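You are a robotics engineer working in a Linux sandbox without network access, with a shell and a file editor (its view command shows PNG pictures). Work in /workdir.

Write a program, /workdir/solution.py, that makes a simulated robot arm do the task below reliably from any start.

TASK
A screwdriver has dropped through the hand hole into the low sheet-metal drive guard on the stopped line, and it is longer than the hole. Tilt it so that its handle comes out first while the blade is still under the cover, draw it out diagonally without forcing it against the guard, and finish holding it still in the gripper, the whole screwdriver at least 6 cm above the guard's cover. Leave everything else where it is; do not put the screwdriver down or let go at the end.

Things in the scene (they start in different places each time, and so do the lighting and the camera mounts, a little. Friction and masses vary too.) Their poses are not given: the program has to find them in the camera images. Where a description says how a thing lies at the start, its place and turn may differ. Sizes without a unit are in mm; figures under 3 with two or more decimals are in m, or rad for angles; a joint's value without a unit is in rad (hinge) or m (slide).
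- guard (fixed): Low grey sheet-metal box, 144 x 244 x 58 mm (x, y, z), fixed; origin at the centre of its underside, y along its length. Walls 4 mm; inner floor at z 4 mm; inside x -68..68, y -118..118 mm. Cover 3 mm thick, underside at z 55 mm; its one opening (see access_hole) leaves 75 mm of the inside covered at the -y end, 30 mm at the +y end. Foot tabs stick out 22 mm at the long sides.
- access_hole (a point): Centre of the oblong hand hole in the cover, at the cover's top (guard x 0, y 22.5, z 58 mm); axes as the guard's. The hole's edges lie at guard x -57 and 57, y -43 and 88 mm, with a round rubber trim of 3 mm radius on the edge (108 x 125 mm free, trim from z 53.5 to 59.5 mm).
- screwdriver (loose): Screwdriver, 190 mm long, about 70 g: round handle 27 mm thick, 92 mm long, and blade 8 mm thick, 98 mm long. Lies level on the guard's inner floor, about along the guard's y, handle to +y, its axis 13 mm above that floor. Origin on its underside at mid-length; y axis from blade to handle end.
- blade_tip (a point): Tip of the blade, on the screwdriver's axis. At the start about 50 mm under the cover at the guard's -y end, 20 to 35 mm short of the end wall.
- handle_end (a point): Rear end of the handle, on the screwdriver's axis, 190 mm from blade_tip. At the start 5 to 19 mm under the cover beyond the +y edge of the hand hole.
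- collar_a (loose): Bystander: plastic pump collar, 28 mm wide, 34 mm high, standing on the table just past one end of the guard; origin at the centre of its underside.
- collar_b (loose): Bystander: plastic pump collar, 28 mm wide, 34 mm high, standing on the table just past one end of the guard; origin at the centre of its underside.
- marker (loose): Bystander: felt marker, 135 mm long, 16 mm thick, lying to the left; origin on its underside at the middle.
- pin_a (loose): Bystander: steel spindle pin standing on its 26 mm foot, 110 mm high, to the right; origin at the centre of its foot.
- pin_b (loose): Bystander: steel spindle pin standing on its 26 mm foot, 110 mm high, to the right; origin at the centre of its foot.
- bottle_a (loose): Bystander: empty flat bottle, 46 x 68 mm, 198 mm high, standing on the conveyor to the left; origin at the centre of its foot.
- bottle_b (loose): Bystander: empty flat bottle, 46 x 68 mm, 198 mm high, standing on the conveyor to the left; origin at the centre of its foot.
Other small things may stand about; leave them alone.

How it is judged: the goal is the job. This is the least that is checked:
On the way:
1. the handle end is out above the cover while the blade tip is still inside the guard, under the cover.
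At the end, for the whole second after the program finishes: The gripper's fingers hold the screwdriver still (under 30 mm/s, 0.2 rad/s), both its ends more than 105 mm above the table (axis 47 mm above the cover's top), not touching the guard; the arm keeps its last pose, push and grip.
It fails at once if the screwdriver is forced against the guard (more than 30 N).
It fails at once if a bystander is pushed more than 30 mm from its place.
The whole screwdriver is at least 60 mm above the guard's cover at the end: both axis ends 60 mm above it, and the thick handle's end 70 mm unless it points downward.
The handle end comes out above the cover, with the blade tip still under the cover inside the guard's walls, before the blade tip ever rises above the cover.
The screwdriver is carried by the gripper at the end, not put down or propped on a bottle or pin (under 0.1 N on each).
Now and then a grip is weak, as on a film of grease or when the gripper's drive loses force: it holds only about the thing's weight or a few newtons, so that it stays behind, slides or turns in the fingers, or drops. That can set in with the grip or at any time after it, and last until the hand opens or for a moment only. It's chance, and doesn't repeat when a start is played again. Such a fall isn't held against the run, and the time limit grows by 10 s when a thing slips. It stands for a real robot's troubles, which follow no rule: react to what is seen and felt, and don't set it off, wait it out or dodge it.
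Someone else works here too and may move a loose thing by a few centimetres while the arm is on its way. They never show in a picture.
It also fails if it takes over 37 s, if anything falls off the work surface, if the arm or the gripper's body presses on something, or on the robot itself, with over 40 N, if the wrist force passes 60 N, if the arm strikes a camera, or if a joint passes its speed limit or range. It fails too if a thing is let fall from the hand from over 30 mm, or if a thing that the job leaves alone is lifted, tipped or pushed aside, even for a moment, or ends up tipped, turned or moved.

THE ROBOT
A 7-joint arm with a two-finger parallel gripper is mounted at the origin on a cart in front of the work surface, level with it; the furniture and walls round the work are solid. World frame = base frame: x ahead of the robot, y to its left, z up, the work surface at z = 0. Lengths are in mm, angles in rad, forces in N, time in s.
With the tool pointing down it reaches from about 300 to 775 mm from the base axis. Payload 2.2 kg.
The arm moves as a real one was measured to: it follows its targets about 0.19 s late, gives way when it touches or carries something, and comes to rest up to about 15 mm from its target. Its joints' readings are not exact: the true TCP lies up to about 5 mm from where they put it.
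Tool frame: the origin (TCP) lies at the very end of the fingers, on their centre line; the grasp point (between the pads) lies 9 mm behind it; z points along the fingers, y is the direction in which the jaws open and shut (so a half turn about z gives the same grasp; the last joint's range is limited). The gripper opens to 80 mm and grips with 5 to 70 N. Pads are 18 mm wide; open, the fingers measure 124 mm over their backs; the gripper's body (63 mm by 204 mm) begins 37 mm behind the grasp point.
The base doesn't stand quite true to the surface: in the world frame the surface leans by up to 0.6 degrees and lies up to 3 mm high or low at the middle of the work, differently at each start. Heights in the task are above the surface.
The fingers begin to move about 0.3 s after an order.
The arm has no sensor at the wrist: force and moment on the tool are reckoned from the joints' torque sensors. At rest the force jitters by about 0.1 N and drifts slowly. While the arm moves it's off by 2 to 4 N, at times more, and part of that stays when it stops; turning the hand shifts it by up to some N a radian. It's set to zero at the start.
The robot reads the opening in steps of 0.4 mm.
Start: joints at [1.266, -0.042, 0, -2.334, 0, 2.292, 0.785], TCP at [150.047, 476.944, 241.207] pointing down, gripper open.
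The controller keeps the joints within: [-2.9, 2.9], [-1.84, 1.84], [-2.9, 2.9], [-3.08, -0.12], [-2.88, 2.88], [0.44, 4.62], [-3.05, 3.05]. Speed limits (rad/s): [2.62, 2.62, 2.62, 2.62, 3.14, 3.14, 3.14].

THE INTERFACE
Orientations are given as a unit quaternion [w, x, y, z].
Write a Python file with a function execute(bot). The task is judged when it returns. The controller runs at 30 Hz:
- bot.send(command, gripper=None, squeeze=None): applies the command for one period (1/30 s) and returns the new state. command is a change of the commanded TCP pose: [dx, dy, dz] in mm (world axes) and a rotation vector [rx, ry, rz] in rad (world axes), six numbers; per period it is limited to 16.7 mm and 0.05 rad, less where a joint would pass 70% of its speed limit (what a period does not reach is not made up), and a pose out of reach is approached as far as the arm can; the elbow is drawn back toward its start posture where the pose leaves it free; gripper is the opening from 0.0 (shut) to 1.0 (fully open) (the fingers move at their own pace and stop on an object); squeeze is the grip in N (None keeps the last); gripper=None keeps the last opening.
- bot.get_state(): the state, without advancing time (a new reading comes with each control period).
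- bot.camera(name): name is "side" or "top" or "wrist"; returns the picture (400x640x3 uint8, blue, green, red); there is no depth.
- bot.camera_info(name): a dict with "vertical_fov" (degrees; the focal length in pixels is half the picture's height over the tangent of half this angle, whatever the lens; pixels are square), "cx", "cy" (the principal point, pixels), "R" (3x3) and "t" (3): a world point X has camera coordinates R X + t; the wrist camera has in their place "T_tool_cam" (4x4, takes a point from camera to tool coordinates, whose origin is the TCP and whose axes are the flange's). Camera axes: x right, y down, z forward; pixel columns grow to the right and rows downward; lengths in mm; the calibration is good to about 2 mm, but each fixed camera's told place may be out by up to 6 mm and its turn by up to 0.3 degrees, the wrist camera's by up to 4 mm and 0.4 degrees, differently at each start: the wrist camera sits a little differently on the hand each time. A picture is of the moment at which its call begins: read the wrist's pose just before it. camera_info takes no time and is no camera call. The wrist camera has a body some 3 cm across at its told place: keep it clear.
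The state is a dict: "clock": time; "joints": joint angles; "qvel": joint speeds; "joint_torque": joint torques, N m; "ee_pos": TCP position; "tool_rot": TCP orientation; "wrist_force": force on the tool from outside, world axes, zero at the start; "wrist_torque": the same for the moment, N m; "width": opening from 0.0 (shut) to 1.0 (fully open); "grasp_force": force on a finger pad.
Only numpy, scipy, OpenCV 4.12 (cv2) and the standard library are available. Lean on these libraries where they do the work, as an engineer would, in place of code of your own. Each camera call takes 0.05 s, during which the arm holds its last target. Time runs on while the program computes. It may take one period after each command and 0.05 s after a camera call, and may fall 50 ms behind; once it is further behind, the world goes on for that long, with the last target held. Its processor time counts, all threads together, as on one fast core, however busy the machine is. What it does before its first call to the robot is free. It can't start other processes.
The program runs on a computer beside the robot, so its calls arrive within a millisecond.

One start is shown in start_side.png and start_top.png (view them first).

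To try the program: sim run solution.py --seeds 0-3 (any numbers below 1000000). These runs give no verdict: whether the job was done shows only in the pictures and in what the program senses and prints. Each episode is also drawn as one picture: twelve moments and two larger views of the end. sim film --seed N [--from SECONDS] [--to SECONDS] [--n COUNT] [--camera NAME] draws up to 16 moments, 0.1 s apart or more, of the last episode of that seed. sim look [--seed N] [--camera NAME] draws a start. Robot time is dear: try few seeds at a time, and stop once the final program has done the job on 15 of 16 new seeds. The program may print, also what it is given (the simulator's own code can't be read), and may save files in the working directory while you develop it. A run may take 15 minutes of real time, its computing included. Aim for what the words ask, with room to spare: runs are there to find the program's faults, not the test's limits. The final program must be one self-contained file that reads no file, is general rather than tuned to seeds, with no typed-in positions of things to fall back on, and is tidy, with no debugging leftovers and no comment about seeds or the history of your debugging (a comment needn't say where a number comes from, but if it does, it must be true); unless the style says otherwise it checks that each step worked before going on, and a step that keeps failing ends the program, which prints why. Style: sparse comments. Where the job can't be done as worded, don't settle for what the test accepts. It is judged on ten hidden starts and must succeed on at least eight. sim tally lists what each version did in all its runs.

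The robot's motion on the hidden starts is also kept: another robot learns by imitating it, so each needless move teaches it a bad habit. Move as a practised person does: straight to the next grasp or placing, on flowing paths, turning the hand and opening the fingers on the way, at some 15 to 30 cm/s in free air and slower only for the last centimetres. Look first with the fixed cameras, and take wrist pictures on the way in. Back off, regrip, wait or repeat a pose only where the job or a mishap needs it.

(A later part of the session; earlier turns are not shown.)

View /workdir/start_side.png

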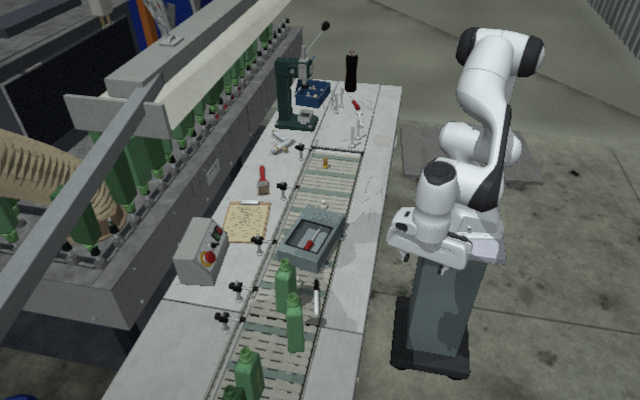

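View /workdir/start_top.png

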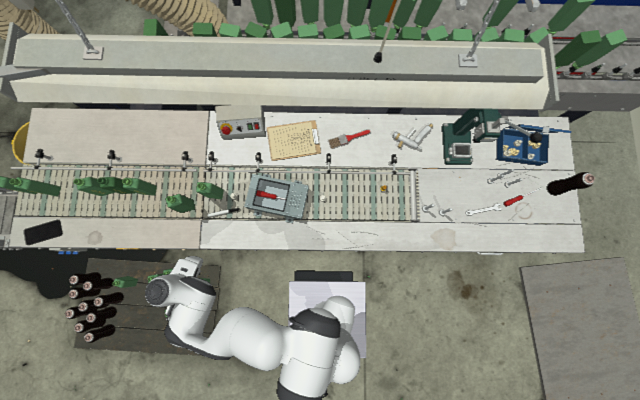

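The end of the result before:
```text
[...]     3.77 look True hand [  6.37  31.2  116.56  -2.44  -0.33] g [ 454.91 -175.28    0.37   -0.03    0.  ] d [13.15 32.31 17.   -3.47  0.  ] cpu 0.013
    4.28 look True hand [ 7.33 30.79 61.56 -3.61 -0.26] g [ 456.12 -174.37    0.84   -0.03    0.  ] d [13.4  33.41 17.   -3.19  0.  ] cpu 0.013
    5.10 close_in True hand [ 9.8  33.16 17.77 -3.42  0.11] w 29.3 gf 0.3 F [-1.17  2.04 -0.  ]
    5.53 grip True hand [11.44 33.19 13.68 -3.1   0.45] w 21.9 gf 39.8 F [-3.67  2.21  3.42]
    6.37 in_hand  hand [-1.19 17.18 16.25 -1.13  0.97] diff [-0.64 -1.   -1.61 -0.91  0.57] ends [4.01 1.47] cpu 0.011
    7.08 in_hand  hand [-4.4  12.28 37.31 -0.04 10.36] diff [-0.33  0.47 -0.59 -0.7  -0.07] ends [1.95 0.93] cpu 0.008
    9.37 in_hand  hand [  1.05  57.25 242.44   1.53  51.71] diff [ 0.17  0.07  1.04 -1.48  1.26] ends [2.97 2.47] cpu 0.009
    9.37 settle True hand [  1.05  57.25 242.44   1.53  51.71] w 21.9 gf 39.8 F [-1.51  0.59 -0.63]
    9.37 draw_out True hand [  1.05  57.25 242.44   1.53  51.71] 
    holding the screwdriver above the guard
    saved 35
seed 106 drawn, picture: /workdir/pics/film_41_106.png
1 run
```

```bash
cd /workdir && python3 -m py_compile solution.py && wc solution.py && cat solution.py
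```

```bash
cd /workdir && sim tally | tail -40; ls
```

```text
  708  3714 31246 solution.py
"""Draw the screwdriver out of the drive guard, handle first.

A pose is (x, y, z, yaw, pitch). For the guard it is its origin, for the hand the TCP, and for
the screwdriver the place on its axis where it is gripped; +y runs from blade to handle.
"""
import cv2
import numpy as np
from scipy.interpolate import CubicHermiteSpline, PchipInterpolator
from scipy.optimize import least_squares
from scipy.spatial.transform import Rotation

cv2.setNumThreads(1)

PERIOD, LAG = 1 / 30, 0.24
TOOL_DOWN = np.array([[0.0, 1, 0], [1, 0, 0], [0, 0, -1]])
PALM, FINGER_BACK = 46.0, 26.5  # the finger's length and its thickness at the root
COVER, TRIM_TOP, HOLE_SIDE, AXIS_HEIGHT = 58.0, 59.5, 54.0, 17.0
LENGTH, GRIP_AT, RADIUS = 190.0, 126.0, 11.2  # the radius is the handle's where it is gripped
END_HEIGHT = COVER + 88
ROLL_REACH = 32.0  # how far from the hole's middle the shut fingers can reach the handle
SQUEEZE, MAX_FORCE = 40.0, 15.0
CHECKS = (24, 44)  # periods of the way out at which a picture checks the grip
WEAK_PERIODS = 4
HALF_PIXEL = 0.0018  # rad

# Joint friction leaves the hand this far short (outward, upward) while it sinks and while it rises.
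SHORT_SINKING, SHORT_RISING = np.array([4.0, -1.7]), np.array([-5.0, 4.0])

# The handle's outline as a row of balls: distance from the blade tip, radius.
BALL_AT = np.linspace(108, 177, 36)
BALL_RADIUS = np.interp(BALL_AT, [108, 115, 126, 131, 147, 163, 173],
                        [10.9, 11.1, 9.7, 9.8, 11.5, 13.1, 13.6])

# The way out, in the guard's frame: blade tip y and z, tilt in degrees, seconds to get there.
WAY_OUT = np.array([[-110, 20, 1.5, 0.7], [-110, 17, 10, 0.5], [-106, 16, 19, 0.4],
                    [-80, 20, 26, 0.35], [-48, 29, 36, 0.35], [-22, 58, 45, 0.32],
                    [-20, END_HEIGHT, 53, 0.65]])


class Failure(Exception):
    pass


# ---------------------------------------------------------------- geometry

def turn(pose):
    cy, sy, cp, sp = np.cos(pose[3]), np.sin(pose[3]), np.cos(pose[4]), np.sin(pose[4])
    return np.array([[cy, -sy * cp, sy * sp], [sy, cy * cp, -cy * sp], [0, sp, cp]])


def place(pose, points):
    return np.asarray(points, float) @ turn(pose).T + pose[:3]


def shifted(pose, offset):
    return np.r_[place(pose, offset), pose[3:]]


def to_world(guard, pose):
    return np.r_[place(guard, pose[:3]), pose[3] + guard[3], pose[4]]


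def to_guard(guard, pose):
    return np.r_[(pose[:3] - guard[:3]) @ turn(guard), pose[3] - guard[3], pose[4]]


def ends(driver):
    return place(driver, [[0, -GRIP_AT, 0], [0, LENGTH - GRIP_AT, 0]])


def tool_frame(state):
    return np.array(state["ee_pos"]), Rotation.from_quat(np.roll(state["tool_rot"], -1)).as_matrix()


def outline(half, y0, y1, z):
    corners = np.array([[-half, y1, z], [half, y1, z], [half, y0, z], [-half, y0, z]], float)
    return np.stack([corners, np.roll(corners, -1, 0)], 1)


def along(segments, count):
    """Points spread along the segments, and the direction at each."""
    span = segments[:, 1:] - segments[:, :1]
    points = segments[:, :1] + span * np.linspace(0.1, 0.9, count)[:, None]
    units = span / np.linalg.norm(span, axis=2, keepdims=True)
    return points.reshape(-1, 3), np.repeat(units[:, 0], count, 0)


def grid(*axes):
    return np.stack(np.meshgrid(*axes), -1).reshape(-1, 1, len(axes))


# ---------------------------------------------------------------- vision

_PAD = np.array([[[7.9, 42, 0], [7.9, 49, 0]], [[9.4, 50.4, -2], [9.4, 50.4, -15]],
                 [[9.8, 49.1, -17], [-4.2, 49.1, -17]], [[-7.9, 48, -17], [-7.9, 42, -17]]])
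PAD_EDGES = along(np.concatenate([_PAD, _PAD[:, ::-1] * [1, -1, 1]]) - [0, 0.9, 0], 6)
FINGER = np.array([[x, y, z] for x in (-11, 11) for y, z in
                   ((-2.5, 1.5), (17, 1.5), (-2.5, -PALM), (FINGER_BACK + 1, -PALM))])
TRIM_EDGE = along(outline(59.6, -45.6, 90.6, COVER), 24)
TRIM_LINE = along(outline(57, -43, 88, COVER), 6)[0]
ROUND_TRIM = along(outline(65, -52, 97, COVER), 6)[0]


def red_mask(image):
    """Clearly red patches, followed out through shade and glare to where their colour fades."""
    blue, green, red = cv2.split(image.astype(np.float32))
    excess = red - np.maximum(green, blue)
    nearby = cv2.dilate(excess * (excess > 0.13 * red + 5), np.ones((5, 5), np.uint8))
    count, labels = cv2.connectedComponents(((nearby > 0) & (excess > 0.3 * nearby)).astype(np.uint8))
    keep = np.bincount(labels[excess > 0.3 * red + 5], minlength=count) > 5
    keep[0] = False
    return keep[labels].astype(np.uint8)


class View:
    def __init__(self, image, info, rotation, origin):
        self.image, self.rotation, self.origin = image, rotation, origin
        self.focal = image.shape[0] / 2 / np.tan(np.radians(info["vertical_fov"]) / 2)
        self.centre = np.array([info["cx"], info["cy"]])
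        grey = cv2.cvtColor(image, cv2.COLOR_BGR2GRAY).astype(np.float32)
        self.shade = cv2.GaussianBlur(np.log(grey + 8), (0, 0), 0.7)
        self.red = red_mask(image)
        self.hidden = np.ones(grey.shape, np.uint8)
        self.hidden[3:-8, 3:-3] = 0

    def project(self, points):
        local = (points - self.origin) @ self.rotation
        return local[..., :2] / np.maximum(local[..., 2:], 1) * self.focal + self.centre

    def rays(self, pixels):
        rays = np.c_[(pixels - self.centre) / self.focal, np.ones(len(pixels))] @ self.rotation.T
        return rays / np.linalg.norm(rays, axis=1, keepdims=True)

    def on_level(self, pixels, z):
        rays = self.rays(pixels)
        return self.origin + rays * (z - self.origin[2]) / rays[:, 2:]

    def sample(self, pixels):
        return cv2.remap(self.shade, pixels.astype(np.float32), None, cv2.INTER_LINEAR,
                         borderMode=cv2.BORDER_REPLICATE)

    def visible(self, pixels):
        u, v = np.clip(np.round(pixels), 0, np.array(self.hidden.shape[::-1]) - 1).astype(int).T
        return self.hidden[v, u] == 0

    def normals(self, points, directions):
        pixels = self.project(points)
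        step = self.project(points + directions) - pixels
        return pixels, step[:, ::-1] * [1, -1] / np.linalg.norm(step, axis=1, keepdims=True)


def fit_edges(view, edges, model, params, stiffness):
    """Fit model(params, points) to dark-to-light edges. Returns params and the points that agree."""
    points, directions = edges
    start = params
    for reach in (5, 2):
        placed = model(params, points)
        pixels, normals = view.normals(placed, model(params, points + directions) - placed)
        steps = np.arange(-reach - 1, reach + 1.1, 0.25)
        profile = view.sample(pixels[:, None] + steps[:, None] * normals[:, None])
        rise = profile[:, 8:] - profile[:, :-8]
        found = pixels + steps[4:-4][rise.argmax(1), None] * normals
        good = (rise.max(1) > 0.1) & view.visible(found)

        def misfit(p):
            return ((view.project(model(p, points)) - found) * normals).sum(1)[good]

        params = least_squares(lambda p: np.r_[misfit(p), (p - start) * stiffness], params,
                               loss="cauchy", f_scale=0.5, x_scale="jac", max_nfev=15).x
    return params, int((abs(misfit(params)) < 1.2).sum())


def calibrate_wrist(image, info):
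    """The wrist camera's place on the hand, from the outline of the fully open finger pads."""
    mount = np.array(info["T_tool_cam"], float)
    view = View(image, info, mount[:3, :3], mount[:3, 3].copy())
    normals = view.normals(*PAD_EDGES)[1]
    shifts = grid(np.arange(-3, 8.5, 0.6), np.arange(-5, 6.5, 0.6), [-3, -1, 1, 3])
    pixels = view.project(PAD_EDGES[0] - shifts)
    contrast = view.sample(pixels + 2 * normals) - view.sample(pixels - 2 * normals)
    shift = shifts[np.clip(contrast, -0.5, 0.6).mean(1).argmax(), 0]
    shift, agreed = fit_edges(view, PAD_EDGES, lambda t, points: points - t, shift, 0.02)
    if agreed >= 30:
        mount[:3, 3] += shift
    return mount


def search_guard(view, guard, xs, ys, degrees):
    """The best match near guard for the dark trim within the lighter cover, and its score."""
    best = (-np.inf, guard)
    for yaw in guard[3] + np.radians(degrees):
        pose = np.r_[guard[:3], yaw, 0]
        origins = place(pose, grid(xs, ys, [0]))
        trim, cover = (view.sample(view.project(origins + p @ turn(pose).T))
                       for p in (TRIM_LINE, ROUND_TRIM))
        sides = np.minimum(cover - trim, 0.9).reshape(len(origins), 4, -1).mean(2)
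        score = sides.mean(1) + sides.min(1)
        if score.max() > best[0]:
            best = (score.max(), np.r_[origins[score.argmax(), 0], yaw, 0])
    return best


def red_spots(view, mask):
    """Where the patches of the mask lie, if they are low things within the arm's reach."""
    _, _, stats, centres = cv2.connectedComponentsWithStats(mask)
    spots = view.on_level(centres[1:][stats[1:, 4] > 15], AXIS_HEIGHT)
    return spots[(spots[:, 0] > 250) & (np.hypot(spots[:, 0], spots[:, 1]) < 775)]


def survey(view):
    """Rough poses of the guard (world) and the screwdriver (guard frame) from a fixed camera."""
    found = []
    for spot in red_spots(view, view.red):
        guard = search_guard(view, np.r_[spot[:2], 0, 0, 0], np.arange(-44, 45, 4),
                             np.arange(-80, -11, 4), np.arange(-52, 53, 4))[1]
        found.append((*search_guard(view, guard, *[np.arange(-4, 5)] * 3), spot))
    score, guard, spot = max(found, key=lambda f: f[0], default=(0, None, None))
    if score < 0.4:
        return None
    x, y = to_guard(guard, np.r_[spot, 0, 0])[:2]
    return guard, np.array([x, y - 15, AXIS_HEIGHT, 0, 0])


def bottle_in_way(view, hand):
    room = place(hand, grid(np.arange(-112, 113, 8), np.arange(-42, 106, 8), [PALM]))
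    blue, green, red = cv2.remap(view.image, view.project(room).astype(np.float32), None,
                                 cv2.INTER_NEAREST).astype(float).T
    return (green > 1.4 * np.maximum(blue, red) + 5).sum() > 1


def refine_guard(view, guard):
    fitted, agreed = fit_edges(view, TRIM_EDGE, lambda p, points: place(np.r_[p, 0], points),
                               guard[:4], np.array([0.1, 0.1, 0.1, 10]))
    return np.r_[fitted, 0] if agreed >= 25 else None


def handle_outlines(view, guard):
    """For each red patch, the rays (guard frame) along its edge where nothing cuts it off."""
    patches = []
    for contour in cv2.findContours(view.red, cv2.RETR_EXTERNAL, cv2.CHAIN_APPROX_NONE)[0]:
        pixels = contour[::1 + len(contour) // 120, 0].astype(float)
        x, y, _ = ((view.on_level(pixels, guard[2] + COVER - 1.5) - guard[:3]) @ turn(guard)).T
        off_trim = abs(np.maximum(abs(x) - 57, abs(y - 22.5) - 65.5)) > 6
        pixels = pixels[off_trim & view.visible(pixels)]
        if len(pixels) >= 12:
            patches.append(view.rays(pixels) @ turn(guard))
    return (view.origin - guard[:3]) @ turn(guard), patches


def gaps(driver, eye, rays):
    """By how much each ray misses the handle's surface."""
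    balls = place(driver, np.outer(BALL_AT - GRIP_AT, [0, 1, 0])) - eye
    depth = rays @ balls.T
    miss = np.sqrt(np.maximum((balls ** 2).sum(1) - depth ** 2, 1e-9))
    return (miss + HALF_PIXEL * depth - BALL_RADIUS).min(1)


def fit_handle(eye, rays, guess, free, stiffness=0.0):
    """Fit the free members of the pose to the outline. Returns the misfit and the pose."""
    def pose(p):
        full = guess.copy()
        full[free] = p
        return full

    scale = np.array([1, 1, 1, 0.02, 0.02])[free]
    fit = least_squares(
        lambda p: np.r_[gaps(pose(p), eye, rays), (p - guess[free]) / scale * stiffness],
        guess[free], loss="soft_l1", f_scale=0.5, x_scale=scale, max_nfev=25, ftol=1e-3)
    return np.percentile(abs(fit.fun[:len(rays)]), 85), pose(fit.x)


def fit_level(eye, rays, guess):
    if in_hole(guess):
        return fit_handle(eye, rays, np.r_[guess[:2], AXIS_HEIGHT, guess[3], 0], [0, 1, 3])
    return fit_handle(eye, rays, np.r_[guess[:4], 0], [0, 1, 2, 3])


def locate(view, guard, guess):
    """The pose (guard frame) of the screwdriver at rest somewhere near guess, or None."""
    eye, patches = handle_outlines(view, guard)
    distance, rays = min(((np.median(gaps(guess, eye, r)), r) for r in patches if len(r) >= 30),
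                         key=lambda patch: patch[0], default=(np.inf, None))
    if distance > 110:
        return None
    if in_hole(guess):
        misfit, driver = fit_level(eye, rays, guess)
        if misfit < 0.7 and in_hole(driver):
            return driver
    starts = [guess]
    for z in (AXIS_HEIGHT, COVER):
        points = eye + rays * (z - eye[2]) / rays[:, 2:]
        axis = np.linalg.svd(points - points.mean(0), full_matrices=False)[2][0]
        for way in (axis, -axis):
            starts.append(np.r_[points.mean(0) - 15 * way, np.arctan2(-way[0], way[1]), 0])
    misfit, driver = min((fit_handle(eye, rays, s, [0, 1, 2, 3, 4], 0.01) for s in starts),
                         key=lambda fit: fit[0])
    if abs(driver[4]) < 0.2:
        level = fit_level(eye, rays, driver)
        if level[0] < misfit + 0.3:
            misfit, driver = level
    plausible = misfit < 1.1 and 3 < driver[2] < COVER + 45 and abs(driver[4]) < 0.75
    return driver if plausible else None


def in_hole(driver):
    return abs(driver[0]) < 68 and abs(driver[1]) < 118 and driver[2] < COVER - 20


def moved(before, after):
    return np.linalg.norm(after[:3] - before[:3]) > 6.5 or abs(after[4] - before[4]) > 0.11


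def blade_inside(driver):
    x, y, z = ends(driver)[0]
    return abs(x) < 72 and abs(y) < 124 and z < COVER - 3


# ---------------------------------------------------------------- motion

class Arm:
    """Follows a stream of poses, leading the joints' friction and trimming out the error left."""

    def __init__(self, bot):
        self.bot, self.state = bot, bot.get_state()
        self.sent = tool_frame(self.state)
        self.goal = np.zeros(5)
        self.goal = self.pose
        self.speed, self.trim, self.error = np.zeros((3, 5))
        self.rising = 0.4
        self.trail = [(self.state["clock"], self.goal, self.goal)]
        self.unloaded = np.zeros(3)

    @property
    def pose(self):
        position, rotation = tool_frame(self.state)
        x, y, z = rotation[:, 0]
        yaw = self.goal[3] + (np.arctan2(-x, y) - self.goal[3] + np.pi) % (2 * np.pi) - np.pi
        return np.r_[position, yaw, np.arcsin(z)]

    @property
    def width(self):
        return 80 * self.state["width"]

    @property
    def force(self):
        return self.state["wrist_force"] - self.unloaded

    def tare(self):
        self.unloaded = np.array(self.state["wrist_force"])

    def friction_lead(self, goal):
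        self.rising = np.clip(self.rising + (goal[2] - self.goal[2]) / 4, 0, 1)
        outward, up = SHORT_SINKING + self.rising * (SHORT_RISING - SHORT_SINKING)
        return np.r_[outward * goal[:2] / np.hypot(*goal[:2]), up, 0, 0]

    def is_still(self):
< truncated lines 358-377 >
...))
        self.error += 0.4 * (error * trim - self.error)
        if trim:
            limit = np.array([20, 20, 20, 0.1, 0.1])
            self.trim = np.clip(self.trim + 2.2 * PERIOD * error, -limit, limit)

    def curve(self, goal, pace, end_speed=(0, 0, 0), least=0.3):
        """Poses that lead smoothly from the present motion to goal at about pace mm/s."""
        change = goal - self.goal
        seconds = max(np.linalg.norm(change[:3]) / pace, np.linalg.norm(change[3:]) / 0.62, least)
        count = round(seconds / PERIOD)
        spline = CubicHermiteSpline([0, count * PERIOD], [self.goal, goal],
                                    [self.speed, np.r_[end_speed, 0, 0]])
        return spline(np.arange(1, count + 1) * PERIOD)

    def follow(self, poses):
        """False if something was in the way."""
        for pose in poses:
            self.step(pose)
            if np.linalg.norm(self.force) > MAX_FORCE:
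                self.halt()
                return False
        return True

    def halt(self):
        self.goal, self.speed = self.pose, np.zeros(5)

    def dwell(self, seconds, opening=None):
        for _ in range(round(seconds / PERIOD)):
            self.step(self.goal, opening, trim=False)


# ---------------------------------------------------------------- the job

def grasp_plan(driver):
    """Hand pose (guard frame) for the grasp, and the openings above and beside the handle.

    The fingers thicken toward the palm, so near the hole's side they must narrow as they go down,
    easing the handle inward. None if even that leaves no room.
    """
    tilt = abs(driver[4])
    palm_room = driver[2] + PALM * np.cos(tilt) - 25 * np.sin(tilt) - TRIM_TOP + 1
    palm = (tuple(driver[:2]), (210, 70), np.degrees(driver[3]))
    over_guard = cv2.rotatedRectangleIntersection(palm, ((0, 0), (144, 244), 0))[0]
    hand = shifted(driver, [0, 0, -min(palm_room, 7) if over_guard else -7])
    if not in_hole(driver):
        return hand, 46.0, 46.0
    cos, sin = abs(np.cos(driver[3])), abs(np.sin(driver[3]))
    room = (HOLE_SIDE - abs(driver[0]) - 10 * sin) / max(cos, 0.1) - FINGER_BACK - RADIUS
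    if room < -0.5:
        return None
    outer, inner = min(room - 3, 7), 7.0
    extra = np.clip(4 - outer, 0, 4)
    hand = shifted(hand, [np.sign(driver[0]) * (outer - inner) / 2, 0, 0])
    opening = 2 * RADIUS + outer + inner
    return hand, opening + 2 * extra, opening


def way_out(driver):
    """Screwdriver poses (guard frame), one per period, from where it lies to the final hold."""
    tip, butt = ends(driver)
    if blade_inside(driver):
        steps = WAY_OUT
        if butt[2] > COVER:
            steps = WAY_OUT[np.r_[WAY_OUT[:-1, 0] > tip[1] + 10, True]]
        knots = [[0, y, z, 0, max(np.radians(tilt), driver[4])] for y, z, tilt, _ in steps]
        seconds = steps[:, 3].copy()
        seconds[0] = max(0.7, np.linalg.norm(knots[0][:3] - tip) / 50, abs(driver[3]) / 0.4)
    else:
        rise = END_HEIGHT - min(tip[2], butt[2] - 10)
        free = tip - turn(driver)[:, 1] * max(butt[1] - 74, 0) * in_hole(driver)
        knots = [np.r_[free + [0, 0, z], driver[3:]] for z in (8, rise)]
        seconds = [0.25 + np.linalg.norm(free - tip) / 60, 0.2 + rise / 200]
    times = np.r_[0, np.cumsum(seconds)]
    knots = np.vstack([np.r_[tip, driver[3:]], knots])
    spline = PchipInterpolator(np.r_[-1, times, times[-1] + 1], np.pad(knots, ((1, 1), (0, 0)), "edge"))
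    tips = spline(np.arange(1, times[-1] / PERIOD + 1) * PERIOD)
    return [shifted(p, [0, GRIP_AT, 0]) for p in tips]


class Job:
    def __init__(self, bot):
        self.bot, self.arm = bot, Arm(bot)
        self.first = {name: self.fixed_picture(name) for name in ("top", "side")}
        found = survey(self.first["top"]) or survey(self.first["side"])
        if not found:
            raise Failure("no guard with a screwdriver in it is to be seen")
        self.guard, self.driver = found
        self.info = bot.camera_info("wrist")
        self.mount = calibrate_wrist(bot.camera("wrist"), self.info)
        self.guard_known = False
        self.nudge = 0.0

    def fixed_picture(self, name):
        info = self.bot.camera_info(name)
        rotation = np.array(info["R"]).T
        return View(self.bot.camera(name), info, rotation, -rotation @ info["t"])

    def picture(self):
        position, rotation = tool_frame(self.arm.state)
        view = View(self.bot.camera("wrist"), self.info, rotation @ self.mount[:3, :3],
                    position + rotation @ self.mount[:3, 3])
        for side in (-1, 1):
            corners = (FINGER + [0, self.arm.width / 2, 0]) * [1, side, 1]
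            pixels = view.project(position + corners @ rotation.T).astype(np.int32)
            cv2.fillConvexPoly(view.hidden, cv2.convexHull(pixels), 1)
        return view

    def look(self):
        """Update both poses from a wrist picture. False if the screwdriver was not made out."""
        view = self.picture()
        guard = self.guard
        if not self.guard_known:
            span = np.arange(-24, 25, 1.5)
            guard = search_guard(view, guard, span, span, np.arange(-4, 5, 2))[1]
        guard = refine_guard(view, guard)
        if guard is not None:
            self.guard, self.guard_known = guard, True
        driver = locate(view, self.guard, self.driver) if self.guard_known else None
        if driver is not None:
            x, y = place(self.guard, driver[:3])[:2]
            least_yaw = np.arctan2(y, x) - 1.25 * np.pi - self.guard[3]  # the last joint's range
            driver[3] = least_yaw + (driver[3] - least_yaw) % (2 * np.pi)
            self.driver = driver
        return driver is not None

    def target(self):
        """World pose and openings for the next contact: the grasp, or else the rolling stroke."""
        plan = grasp_plan(self.driver)
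        if plan is None:
            if abs(self.driver[0]) > ROLL_REACH + 8:
                raise Failure("the handle lies too far to the side for the fingers to reach")
            x = np.sign(self.driver[0]) * min(abs(self.driver[0]) + 7, ROLL_REACH)
            plan = shifted(self.driver, [x - self.driver[0], 10, RADIUS]), 0.0, 0.0
        return to_world(self.guard, plan[0] + [self.nudge, 0, 0, 0, 0]), *plan[1:]

    def glide_to(self, height, pace, sink):
        """Move to height over the target, to arrive going down at sink mm/s. False if blocked."""
        arm = self.arm
        hand, wide, narrow = self.target()
        for pose in arm.curve(shifted(hand, [0, 0, height]), pace, -sink * turn(hand)[:, 2]):
            above = pose[2] - hand[2]
            arm.step(pose, None if above > 150 else wide if above > 13 else narrow)
            if np.linalg.norm(arm.force) > MAX_FORCE or arm.state["grasp_force"] > 4:
                if np.hypot(*self.driver[:2]) > 100:
                    raise Failure("there is no room for the hand where the screwdriver lies")
                self.nudge += 1.5 * np.sign(arm.force @ turn(self.guard)[:, 0])
                arm.halt()
                return False
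        return True

    def close_in(self):
        """Come down on the handle, correcting from pictures on the way. False if that went wrong."""
        hand = self.target()[0]
        if np.hypot(*self.driver[:2]) > 100 and bottle_in_way(self.first["top"], hand):
            raise Failure("the screwdriver lies too close to a bottle")
        if np.hypot(*(hand - self.arm.goal)[:2]) > 50 or abs(hand[3] - self.arm.goal[3]) > 0.7:
            if not (self.glide_to(190, 200, 0) and self.look()):
                return False
            self.arm.tare()
        if self.arm.goal[2] - hand[2] > 100:
            if not self.glide_to(75, 150, 120):
                return False
            self.look()
            self.arm.tare()
        for sink in (60, 0, 0, 0):
            aimed = self.target()[1]
            if not self.glide_to(32, 90, sink):
                return False
            self.look()
            hand, opening, _ = self.target()
            aside, ahead, _ = (self.arm.pose[:3] - hand[:3]) @ turn(hand)
            if abs(aside) < 3.5 and abs(ahead) < 8 and abs(opening - aimed) < 8:
                break
        return self.glide_to(0, 42, 0)

    def roll_inward(self):
        """Roll a handle that lies too near the hole's side inward under the shut fingertips."""
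        arm = self.arm
        x = self.driver[0]
        stroke = 2 * (9 + abs(to_guard(self.guard, arm.goal)[0]) - abs(x))
        for _ in range(12):
            arm.step(arm.goal - [0, 0, 0.6, 0, 0], trim=False)
            if arm.state["grasp_force"] > 1:
                break
        for pose in arm.curve(shifted(arm.goal, [-np.sign(x) * stroke, 0, 0]), 40):
            arm.step(pose, trim=False)
        arm.dwell(LAG)
        self.driver[0] -= np.sign(x) * stroke / 2

    def grip(self):
        arm = self.arm
        for _ in range(24):
            arm.dwell(PERIOD, 0)
            if arm.state["grasp_force"] > SQUEEZE / 2:
                break
        return self.holding()

    def holding(self):
        return 17 < self.arm.width < 30

    def grip_is_weak(self):
        return self.arm.state["grasp_force"] < SQUEEZE / 8

    def in_hand(self, expected):
        """The held screwdriver's pose (guard frame) as the wrist camera shows it, or None."""
        eye, patches = handle_outlines(self.picture(), self.guard)
        patches = [rays for rays in patches if np.median(gaps(expected, eye, rays)) < 25]
        if not patches:
            return None
        misfit, driver = fit_handle(eye, np.vstack(patches), expected, [0, 1, 2, 3, 4], 0.25)
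        return driver if misfit < 1.5 else None

    def draw_out(self):
        """Take the gripped screwdriver out. False if it has to be gripped anew."""
        arm, guard = self.arm, self.guard
        hand = to_guard(guard, arm.pose)
        hold = (self.driver[:3] - hand[:3]) @ turn(hand) * [0, 1, 1]
        start = shifted(to_guard(guard, arm.goal), hold)
        path = [to_world(guard, shifted(p, -hold)) for p in [start] + way_out(start)]
        weak = 0
        for i, pose in enumerate(path):
            arm.step(pose, trim=i > 8)
            if not self.holding():
                print("the screwdriver slipped out of the fingers")
                return False
            expected = shifted(to_guard(guard, arm.pose), hold)
            inside = blade_inside(expected)
            weak = weak + 1 if self.grip_is_weak() else 0
            shift = False
            if (inside and i in CHECKS) or (not inside and weak == WEAK_PERIODS):
                seen = self.in_hand(expected)
                shift = seen is None or moved(expected, seen)
            if i > 8 and np.linalg.norm(arm.force) > MAX_FORCE:
                print("the screwdriver is caught")
            elif inside and shift:
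                print("the screwdriver has moved in the fingers")
            elif weak == WEAK_PERIODS and not shift:
                print("the grip has gone weak")
            else:
                continue
            self.lay_back(path[:i])
            return False
        return self.settle(hold, path)

    def lay_back(self, path):
        arm = self.arm
        for i, pose in enumerate(path[::-1] + path[:1] * 7):
            arm.step(pose, trim=False)
            if not self.holding() or (i > 15 and np.linalg.norm(arm.force) > MAX_FORCE):
                arm.halt()
                break

    def settle(self, hold, path):
        """Check that the screwdriver hangs still and high enough; lift it further if it has sagged."""
        arm, droop = self.arm, 0.0
        for check in range(10):
            arm.dwell(0.4)
            if not self.holding():
                print("the screwdriver slipped out of the fingers")
                return False
            hand = to_guard(self.guard, arm.pose)
            expected = shifted(hand, hold) + [0, 0, 0, 0, droop]
            seen = self.in_hand(expected)
            if seen is None:
                continue
            if check == 0 and self.grip_is_weak() and not moved(expected, seen):
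                print("the grip has gone weak")
                self.lay_back(path)
                return False
            hold, droop = (seen[:3] - hand[:3]) @ turn(hand), seen[4] - hand[4]
            lack = END_HEIGHT - ends(seen)[:, 2].min()
            if lack > 15:
                arm.follow(arm.curve(arm.goal + [0, 0, lack, 0, 0], 150, least=0.5))
            elif not moved(expected, seen) and arm.is_still():
                return True
        raise Failure("the screwdriver is not seen at rest in the fingers")

    def back_off(self):
        """Open the fingers and rise just far enough to see the screwdriver again."""
        arm = self.arm
        if self.holding():
            arm.dwell(0.45, arm.width + 8)
        hand = to_guard(self.guard, arm.pose)
        if in_hole(hand):
            over = np.r_[np.clip(self.driver[0], -8, 8), self.driver[1] - 5, 65, self.driver[3], 0]
        elif np.hypot(*hand[:2]) < 130:
            over = np.r_[hand[0], min(hand[1], 60), max(hand[2], 160), 0, 0]
        else:
            over = np.r_[hand[:2], max(hand[2], 160), hand[3], 0]
        for pose in arm.curve(to_world(self.guard, over), 150, least=0.55):
            arm.step(pose, 38, trim=False)
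        arm.dwell(LAG / 2)
        arm.tare()

    def search(self):
        """Find a screwdriver that is not in view: a red patch that is new in a fixed camera."""
        spots = []
        for name, first in self.first.items():
            view = self.fixed_picture(name)
            new = view.red * (cv2.dilate(first.red, np.ones((5, 5), np.uint8)) == 0)
            spots += [to_guard(self.guard, np.r_[spot, 0, 0])[:2] for spot in red_spots(view, new)]
        spots = [spot for spot in spots if np.hypot(*spot) < 330][:1] + [[0, 30]]
        for x, y in spots:
            self.driver = np.array([x, y, AXIS_HEIGHT, 0, 0])
            over = np.r_[place(self.guard, [x, y, 220]), self.arm.goal[3], 0]
            if not self.arm.follow(self.arm.curve(over, 200, least=0.6)):
                raise Failure("something is in the arm's way")
            if self.look():
                return
        raise Failure("the screwdriver is not to be found")

    def run(self):
        if not self.glide_to(150, 230, 170):
            raise Failure("something is in the arm's way")
        for _ in range(6):
            if not self.look():
                self.search()
            if self.close_in():
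                if grasp_plan(self.driver) is None:
                    self.roll_inward()
                elif self.grip() and self.draw_out():
                    return
            self.back_off()
        raise Failure("the screwdriver could not be gripped and drawn out in six tries")


def execute(bot):
    try:
        Job(bot).run()
        print("holding the screwdriver above the guard")
    except Failure as failure:
        print("gave up:", failure)
```

```text
versions 1-10: 21 runs
version 11, dev.py: 1 runs, on seeds 11; peak wrist force 42 N, highest fall 73 mm, largest shift of a thing to be left alone 0 mm
version 12, dev.py: 1 runs, on seeds 11; peak wrist force 10 N, highest fall 0 mm, largest shift of a thing to be left alone 0 mm
version 13, dev.py: 1 runs, on seeds 12; peak wrist force 8 N, highest fall 16 mm, largest shift of a thing to be left alone 0 mm
version 14, dev.py: 1 runs, on seeds 13; peak wrist force 2 N, highest fall 10 mm, largest shift of a thing to be left alone 0 mm
version 15, dev.py: 1 runs, on seeds 11; peak wrist force 9 N, highest fall 80 mm, largest shift of a thing to be left alone 0 mm
version 16, dev.py: 1 runs, on seeds 14; peak wrist force 3 N, highest fall 61 mm, largest shift of a thing to be left alone 48 mm
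version 17, dev.py: 1 runs, on seeds 16; peak wrist force 11 N, highest fall 117 mm, largest shift of a thing to be left alone 0 mm
version 18, dev.py: 1 runs, on seeds 17; peak wrist force 5 N, highest fall 38 mm, largest shift of a thing to be left alone 0 mm
version 19, dev.py: 1 runs, on seeds 14; peak wrist force 3 N, highest fall 21 mm, largest shift of a thing to be left alone 0 mm
version 20, dev.py: 1 runs, on seeds 16; peak wrist force 3 N, highest fall 92 mm, largest shift of a thing to be left alone 0 mm
version 21, dev.py: 8 runs, on seeds 100-107; peak wrist force 8 N, highest fall 0 mm, largest shift of a thing to be left alone 0 mm
version 22, dev.py: 2 runs, on seeds 101,106; peak wrist force 4 N, highest fall 0 mm, largest shift of a thing to be left alone 0 mm
The program as it stands hasn't run.
__pycache__
armsim.py
base.py
clr.py
d
dev.py
dev.sh
hooks.py
idn.py
idn2.py
idn3.py
lg.py
ov.py
pics
probe.py
probe2.py
solution.py
start_side.png
start_top.png
t.py
t2.py
t3.py
t4.py
t5.py
tp
v.png
w
w.py
```

```bash
cd /workdir && sim run solution.py --seeds 200-207
```

```text
seed 200: ran (9.88 s)
  peaks (forces smoothed over 0.04 s; joint_speed as a share of its limit): {'wrist_N': 7.84, 'joint_speed': 0.3}
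  printed:
    holding the screwdriver above the guard
seed 201: ran (9.85 s)
  peaks (forces smoothed over 0.04 s; joint_speed as a share of its limit): {'wrist_N': 2.35, 'joint_speed': 0.3}
  printed:
    holding the screwdriver above the guard
seed 202: ran (10.45 s)
  peaks (forces smoothed over 0.04 s; joint_speed as a share of its limit): {'wrist_N': 1.6, 'joint_speed': 0.32}
  printed:
    holding the screwdriver above the guard
seed 203: ran (9.88 s)
  peaks (forces smoothed over 0.04 s; joint_speed as a share of its limit): {'wrist_N': 6.91, 'joint_speed': 0.28}
  printed:
    holding the screwdriver above the guard
seed 204: ran (9.65 s)
  peaks (forces smoothed over 0.04 s; joint_speed as a share of its limit): {'wrist_N': 5.7, 'joint_speed': 0.27}
  printed:
    holding the screwdriver above the guard
seed 205: ran (10.32 s)
  peaks (forces smoothed over 0.04 s; joint_speed as a share of its limit): {'wrist_N': 3.35, 'joint_speed': 0.26}
  printed:
    holding the screwdriver above the guard
seed 206: ran (10.42 s)
  peaks (forces smoothed over 0.04 s; joint_speed as a share of its limit): {'wrist_N': 7.88, 'joint_speed': 0.27}
  printed:
    holding the screwdriver above the guard
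seed 207: ran (10.22 s)
  peaks (forces smoothed over 0.04 s; joint_speed as a share of its limit): {'wrist_N': 3.09, 'joint_speed': 0.3}
  printed:
    holding the screwdriver above the guard
seed 200 drawn, picture: /workdir/pics/film_49_200.png
seed 201 drawn, picture: /workdir/pics/film_49_201.png
seed 202 drawn, picture: /workdir/pics/film_49_202.png
seed 203 drawn, picture: /workdir/pics/film_49_203.png
seed 204 drawn, picture: /workdir/pics/film_49_204.png
seed 205 drawn, picture: /workdir/pics/film_49_205.png
seed 206 drawn, picture: /workdir/pics/film_49_206.png
seed 207 drawn, picture: /workdir/pics/film_49_207.png
8 run
```

View /workdir/pics/film_49_200.png

View /workdir/pics/film_49_206.png

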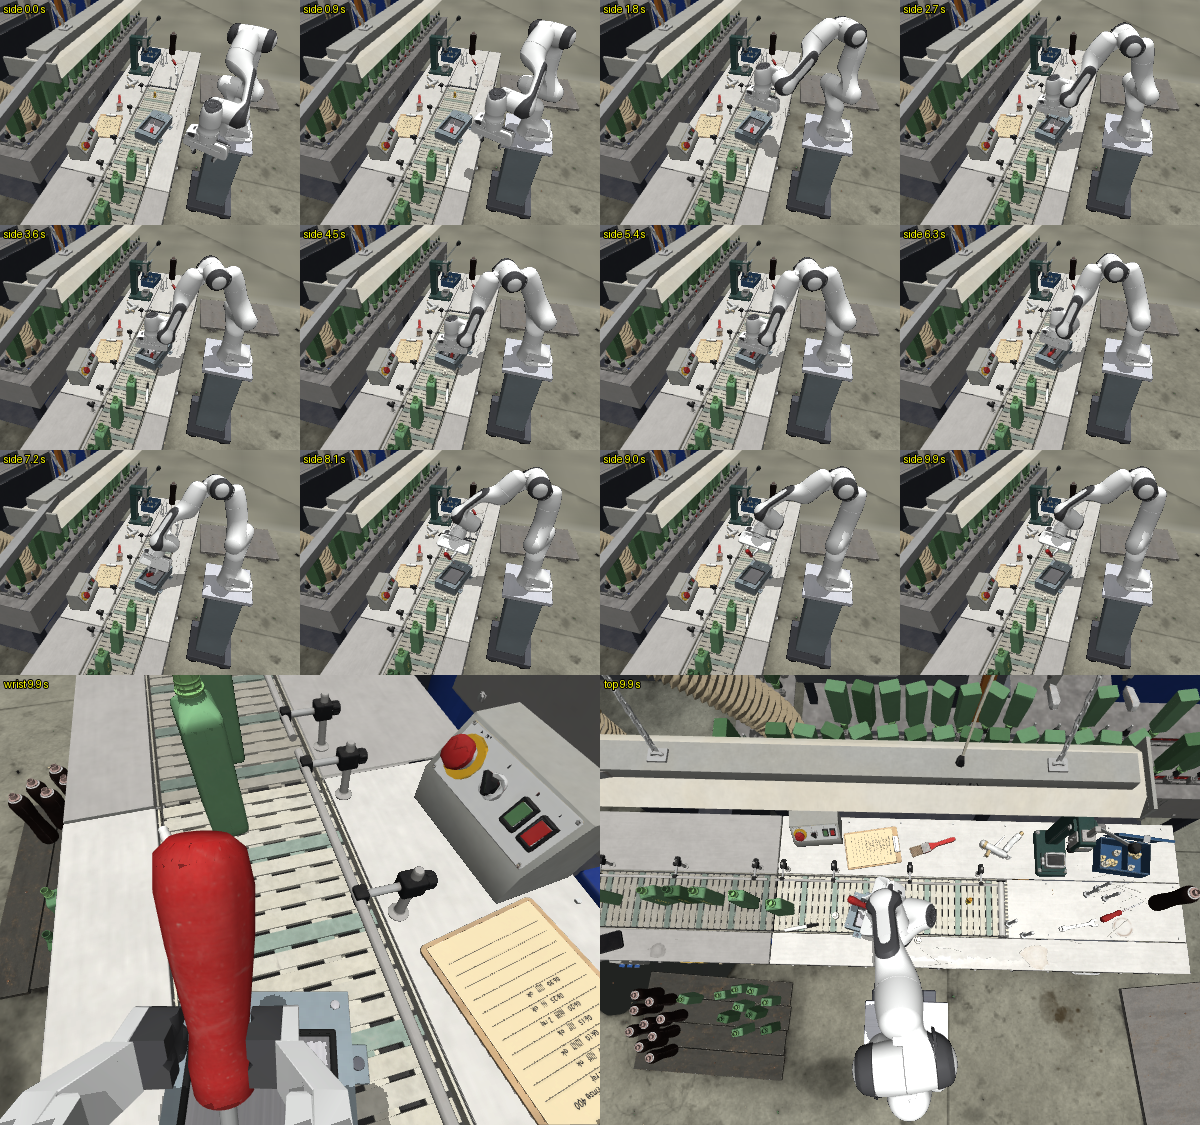

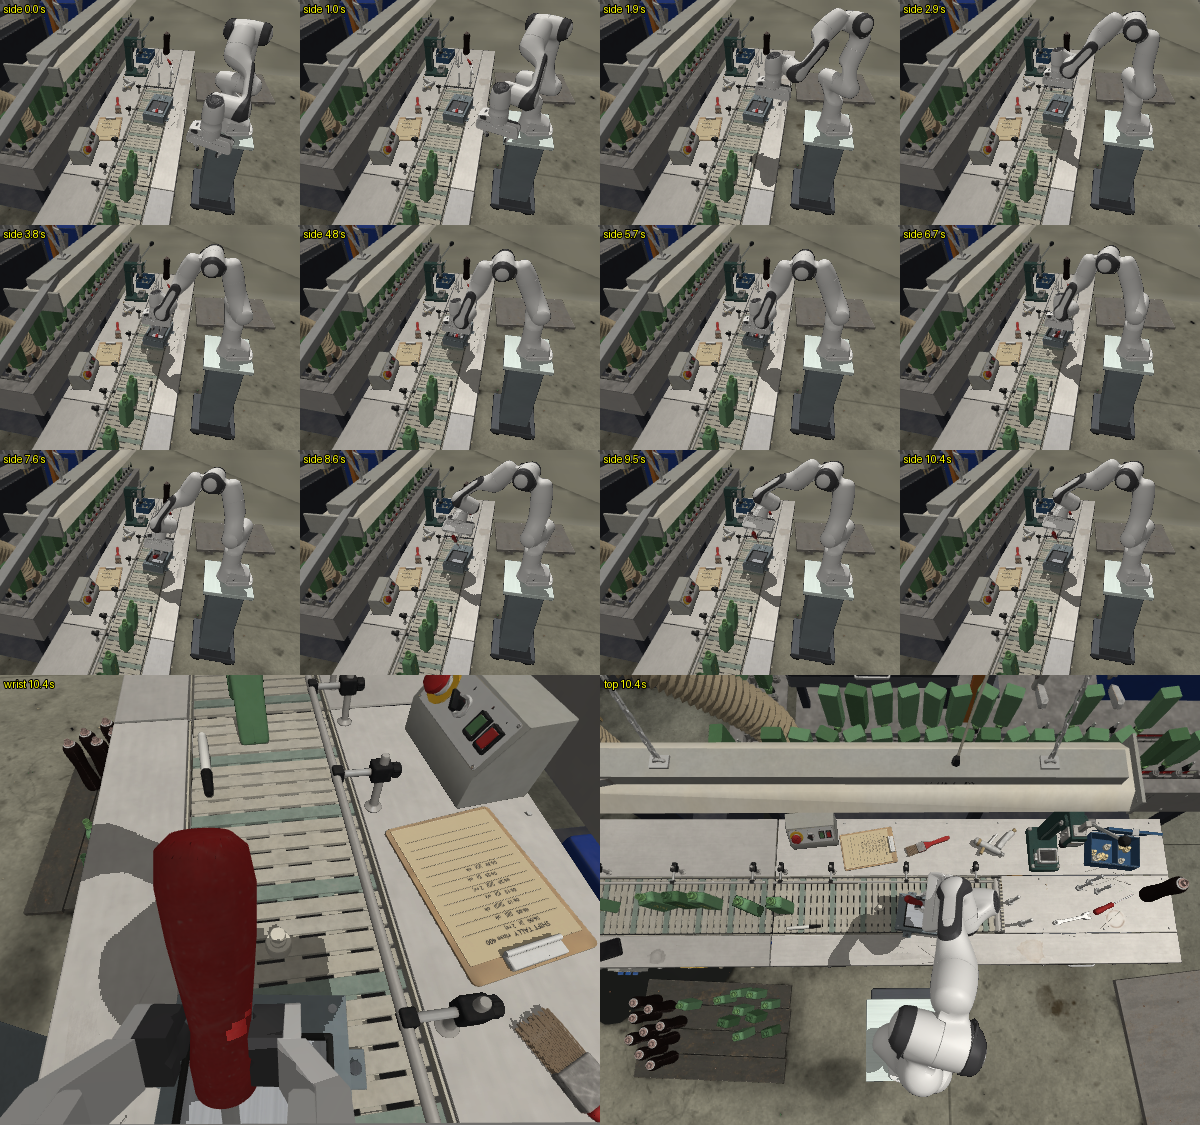

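```bash
cd /workdir && sim run solution.py --seeds 208-215; sim tally | tail -4
```

```text
seed 208: ran (10.12 s)
  peaks (forces smoothed over 0.04 s; joint_speed as a share of its limit): {'wrist_N': 1.13, 'joint_speed': 0.3}
  printed:
    holding the screwdriver above the guard
seed 209: ran (10.17 s)
  peaks (forces smoothed over 0.04 s; joint_speed as a share of its limit): {'wrist_N': 1.77, 'joint_speed': 0.53}
  printed:
    holding the screwdriver above the guard
seed 210: ran (10.05 s)
  peaks (forces smoothed over 0.04 s; joint_speed as a share of its limit): {'wrist_N': 4.54, 'joint_speed': 0.31}
  printed:
    holding the screwdriver above the guard
seed 211: ran (11.12 s)
  peaks (forces smoothed over 0.04 s; joint_speed as a share of its limit): {'wrist_N': 4.53, 'joint_speed': 0.31}
  printed:
    holding the screwdriver above the guard
seed 212: ran (13.55 s)
  peaks (forces smoothed over 0.04 s; joint_speed as a share of its limit): {'wrist_N': 7.54, 'joint_speed': 0.33}
  printed:
    the grip has gone weak
    holding the screwdriver above the guard
seed 213: ran (9.58 s)
  peaks (forces smoothed over 0.04 s; joint_speed as a share of its limit): {'wrist_N': 3.94, 'joint_speed': 0.29}
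  printed:
    holding the screwdriver above the guard
seed 214: ran (9.98 s)
  peaks (forces smoothed over 0.04 s; joint_speed as a share of its limit): {'wrist_N': 2.02, 'joint_speed': 0.36}
  printed:
    holding the screwdriver above the guard
seed 215: ran (10.32 s)
  peaks (forces smoothed over 0.04 s; joint_speed as a share of its limit): {'wrist_N': 2.95, 'joint_speed': 0.34}
  printed:
    holding the screwdriver above the guard
seed 208 drawn, picture: /workdir/pics/film_57_208.png
seed 209 drawn, picture: /workdir/pics/film_57_209.png
seed 210 drawn, picture: /workdir/pics/film_57_210.png
seed 211 drawn, picture: /workdir/pics/film_57_211.png
seed 212 drawn, picture: /workdir/pics/film_57_212.png
seed 213 drawn, picture: /workdir/pics/film_57_213.png
seed 214 drawn, picture: /workdir/pics/film_57_214.png
seed 215 drawn, picture: /workdir/pics/film_57_215.png
8 run
version 20, dev.py: 1 runs, on seeds 16; peak wrist force 3 N, highest fall 92 mm, largest shift of a thing to be left alone 0 mm
version 21, dev.py: 8 runs, on seeds 100-107; peak wrist force 8 N, highest fall 0 mm, largest shift of a thing to be left alone 0 mm
version 22, dev.py: 2 runs, on seeds 101,106; peak wrist force 4 N, highest fall 0 mm, largest shift of a thing to be left alone 0 mm
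version 23, solution.py as it stands: 16 runs, on seeds 200-215; peak wrist force 8 N, highest fall 0 mm, largest shift of a thing to be left alone 0 mm
```

View /workdir/pics/film_57_212.png

```bash
cd /workdir && python3 -c "
import cv2,glob,numpy as np
fs=sorted(glob.glob('pics/film_49_2*.png')+glob.glob('pics/film_57_2*.png'))
T=[]
for f in fs:
    im=cv2.imread(f)
    a=cv2.resize(im[675:,:600],(240,180),interpolation=cv2.INTER_AREA)
    b=cv2.resize(im[490:610,1000:1110],(165,180),interpolation=cv2.INTER_CUBIC)
    t=np.hstack([a,b]); cv2.putText(t,f[-7:-4],(5,170),0,0.7,(0,255,255),2); T.append(t)
cv2.imwrite('v.png',np.vstack([np.hstack(T[i:i+4]) for i in range(0,16,4)]))"
```

View /workdir/v.png

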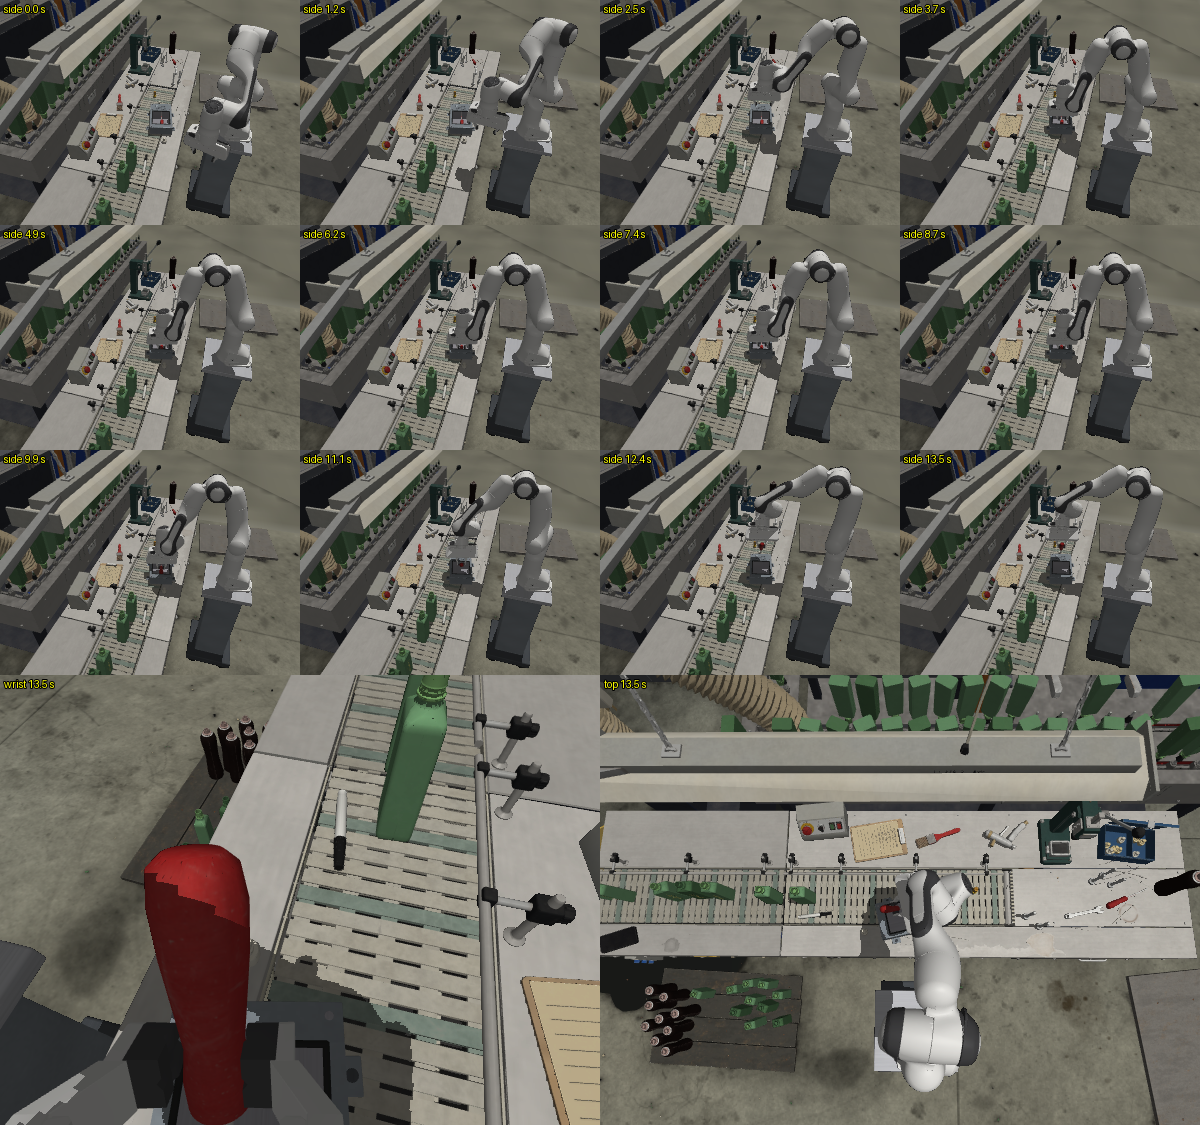

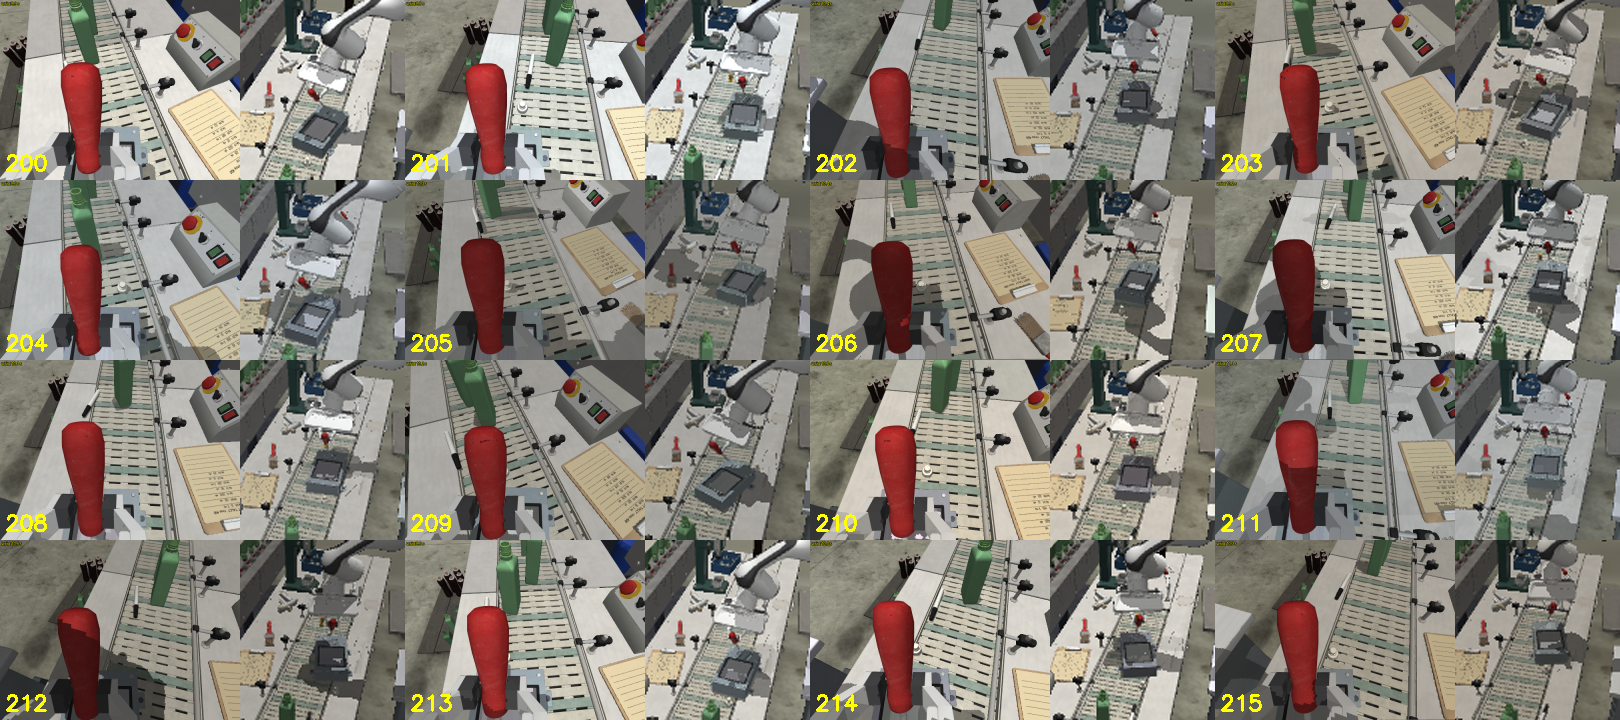

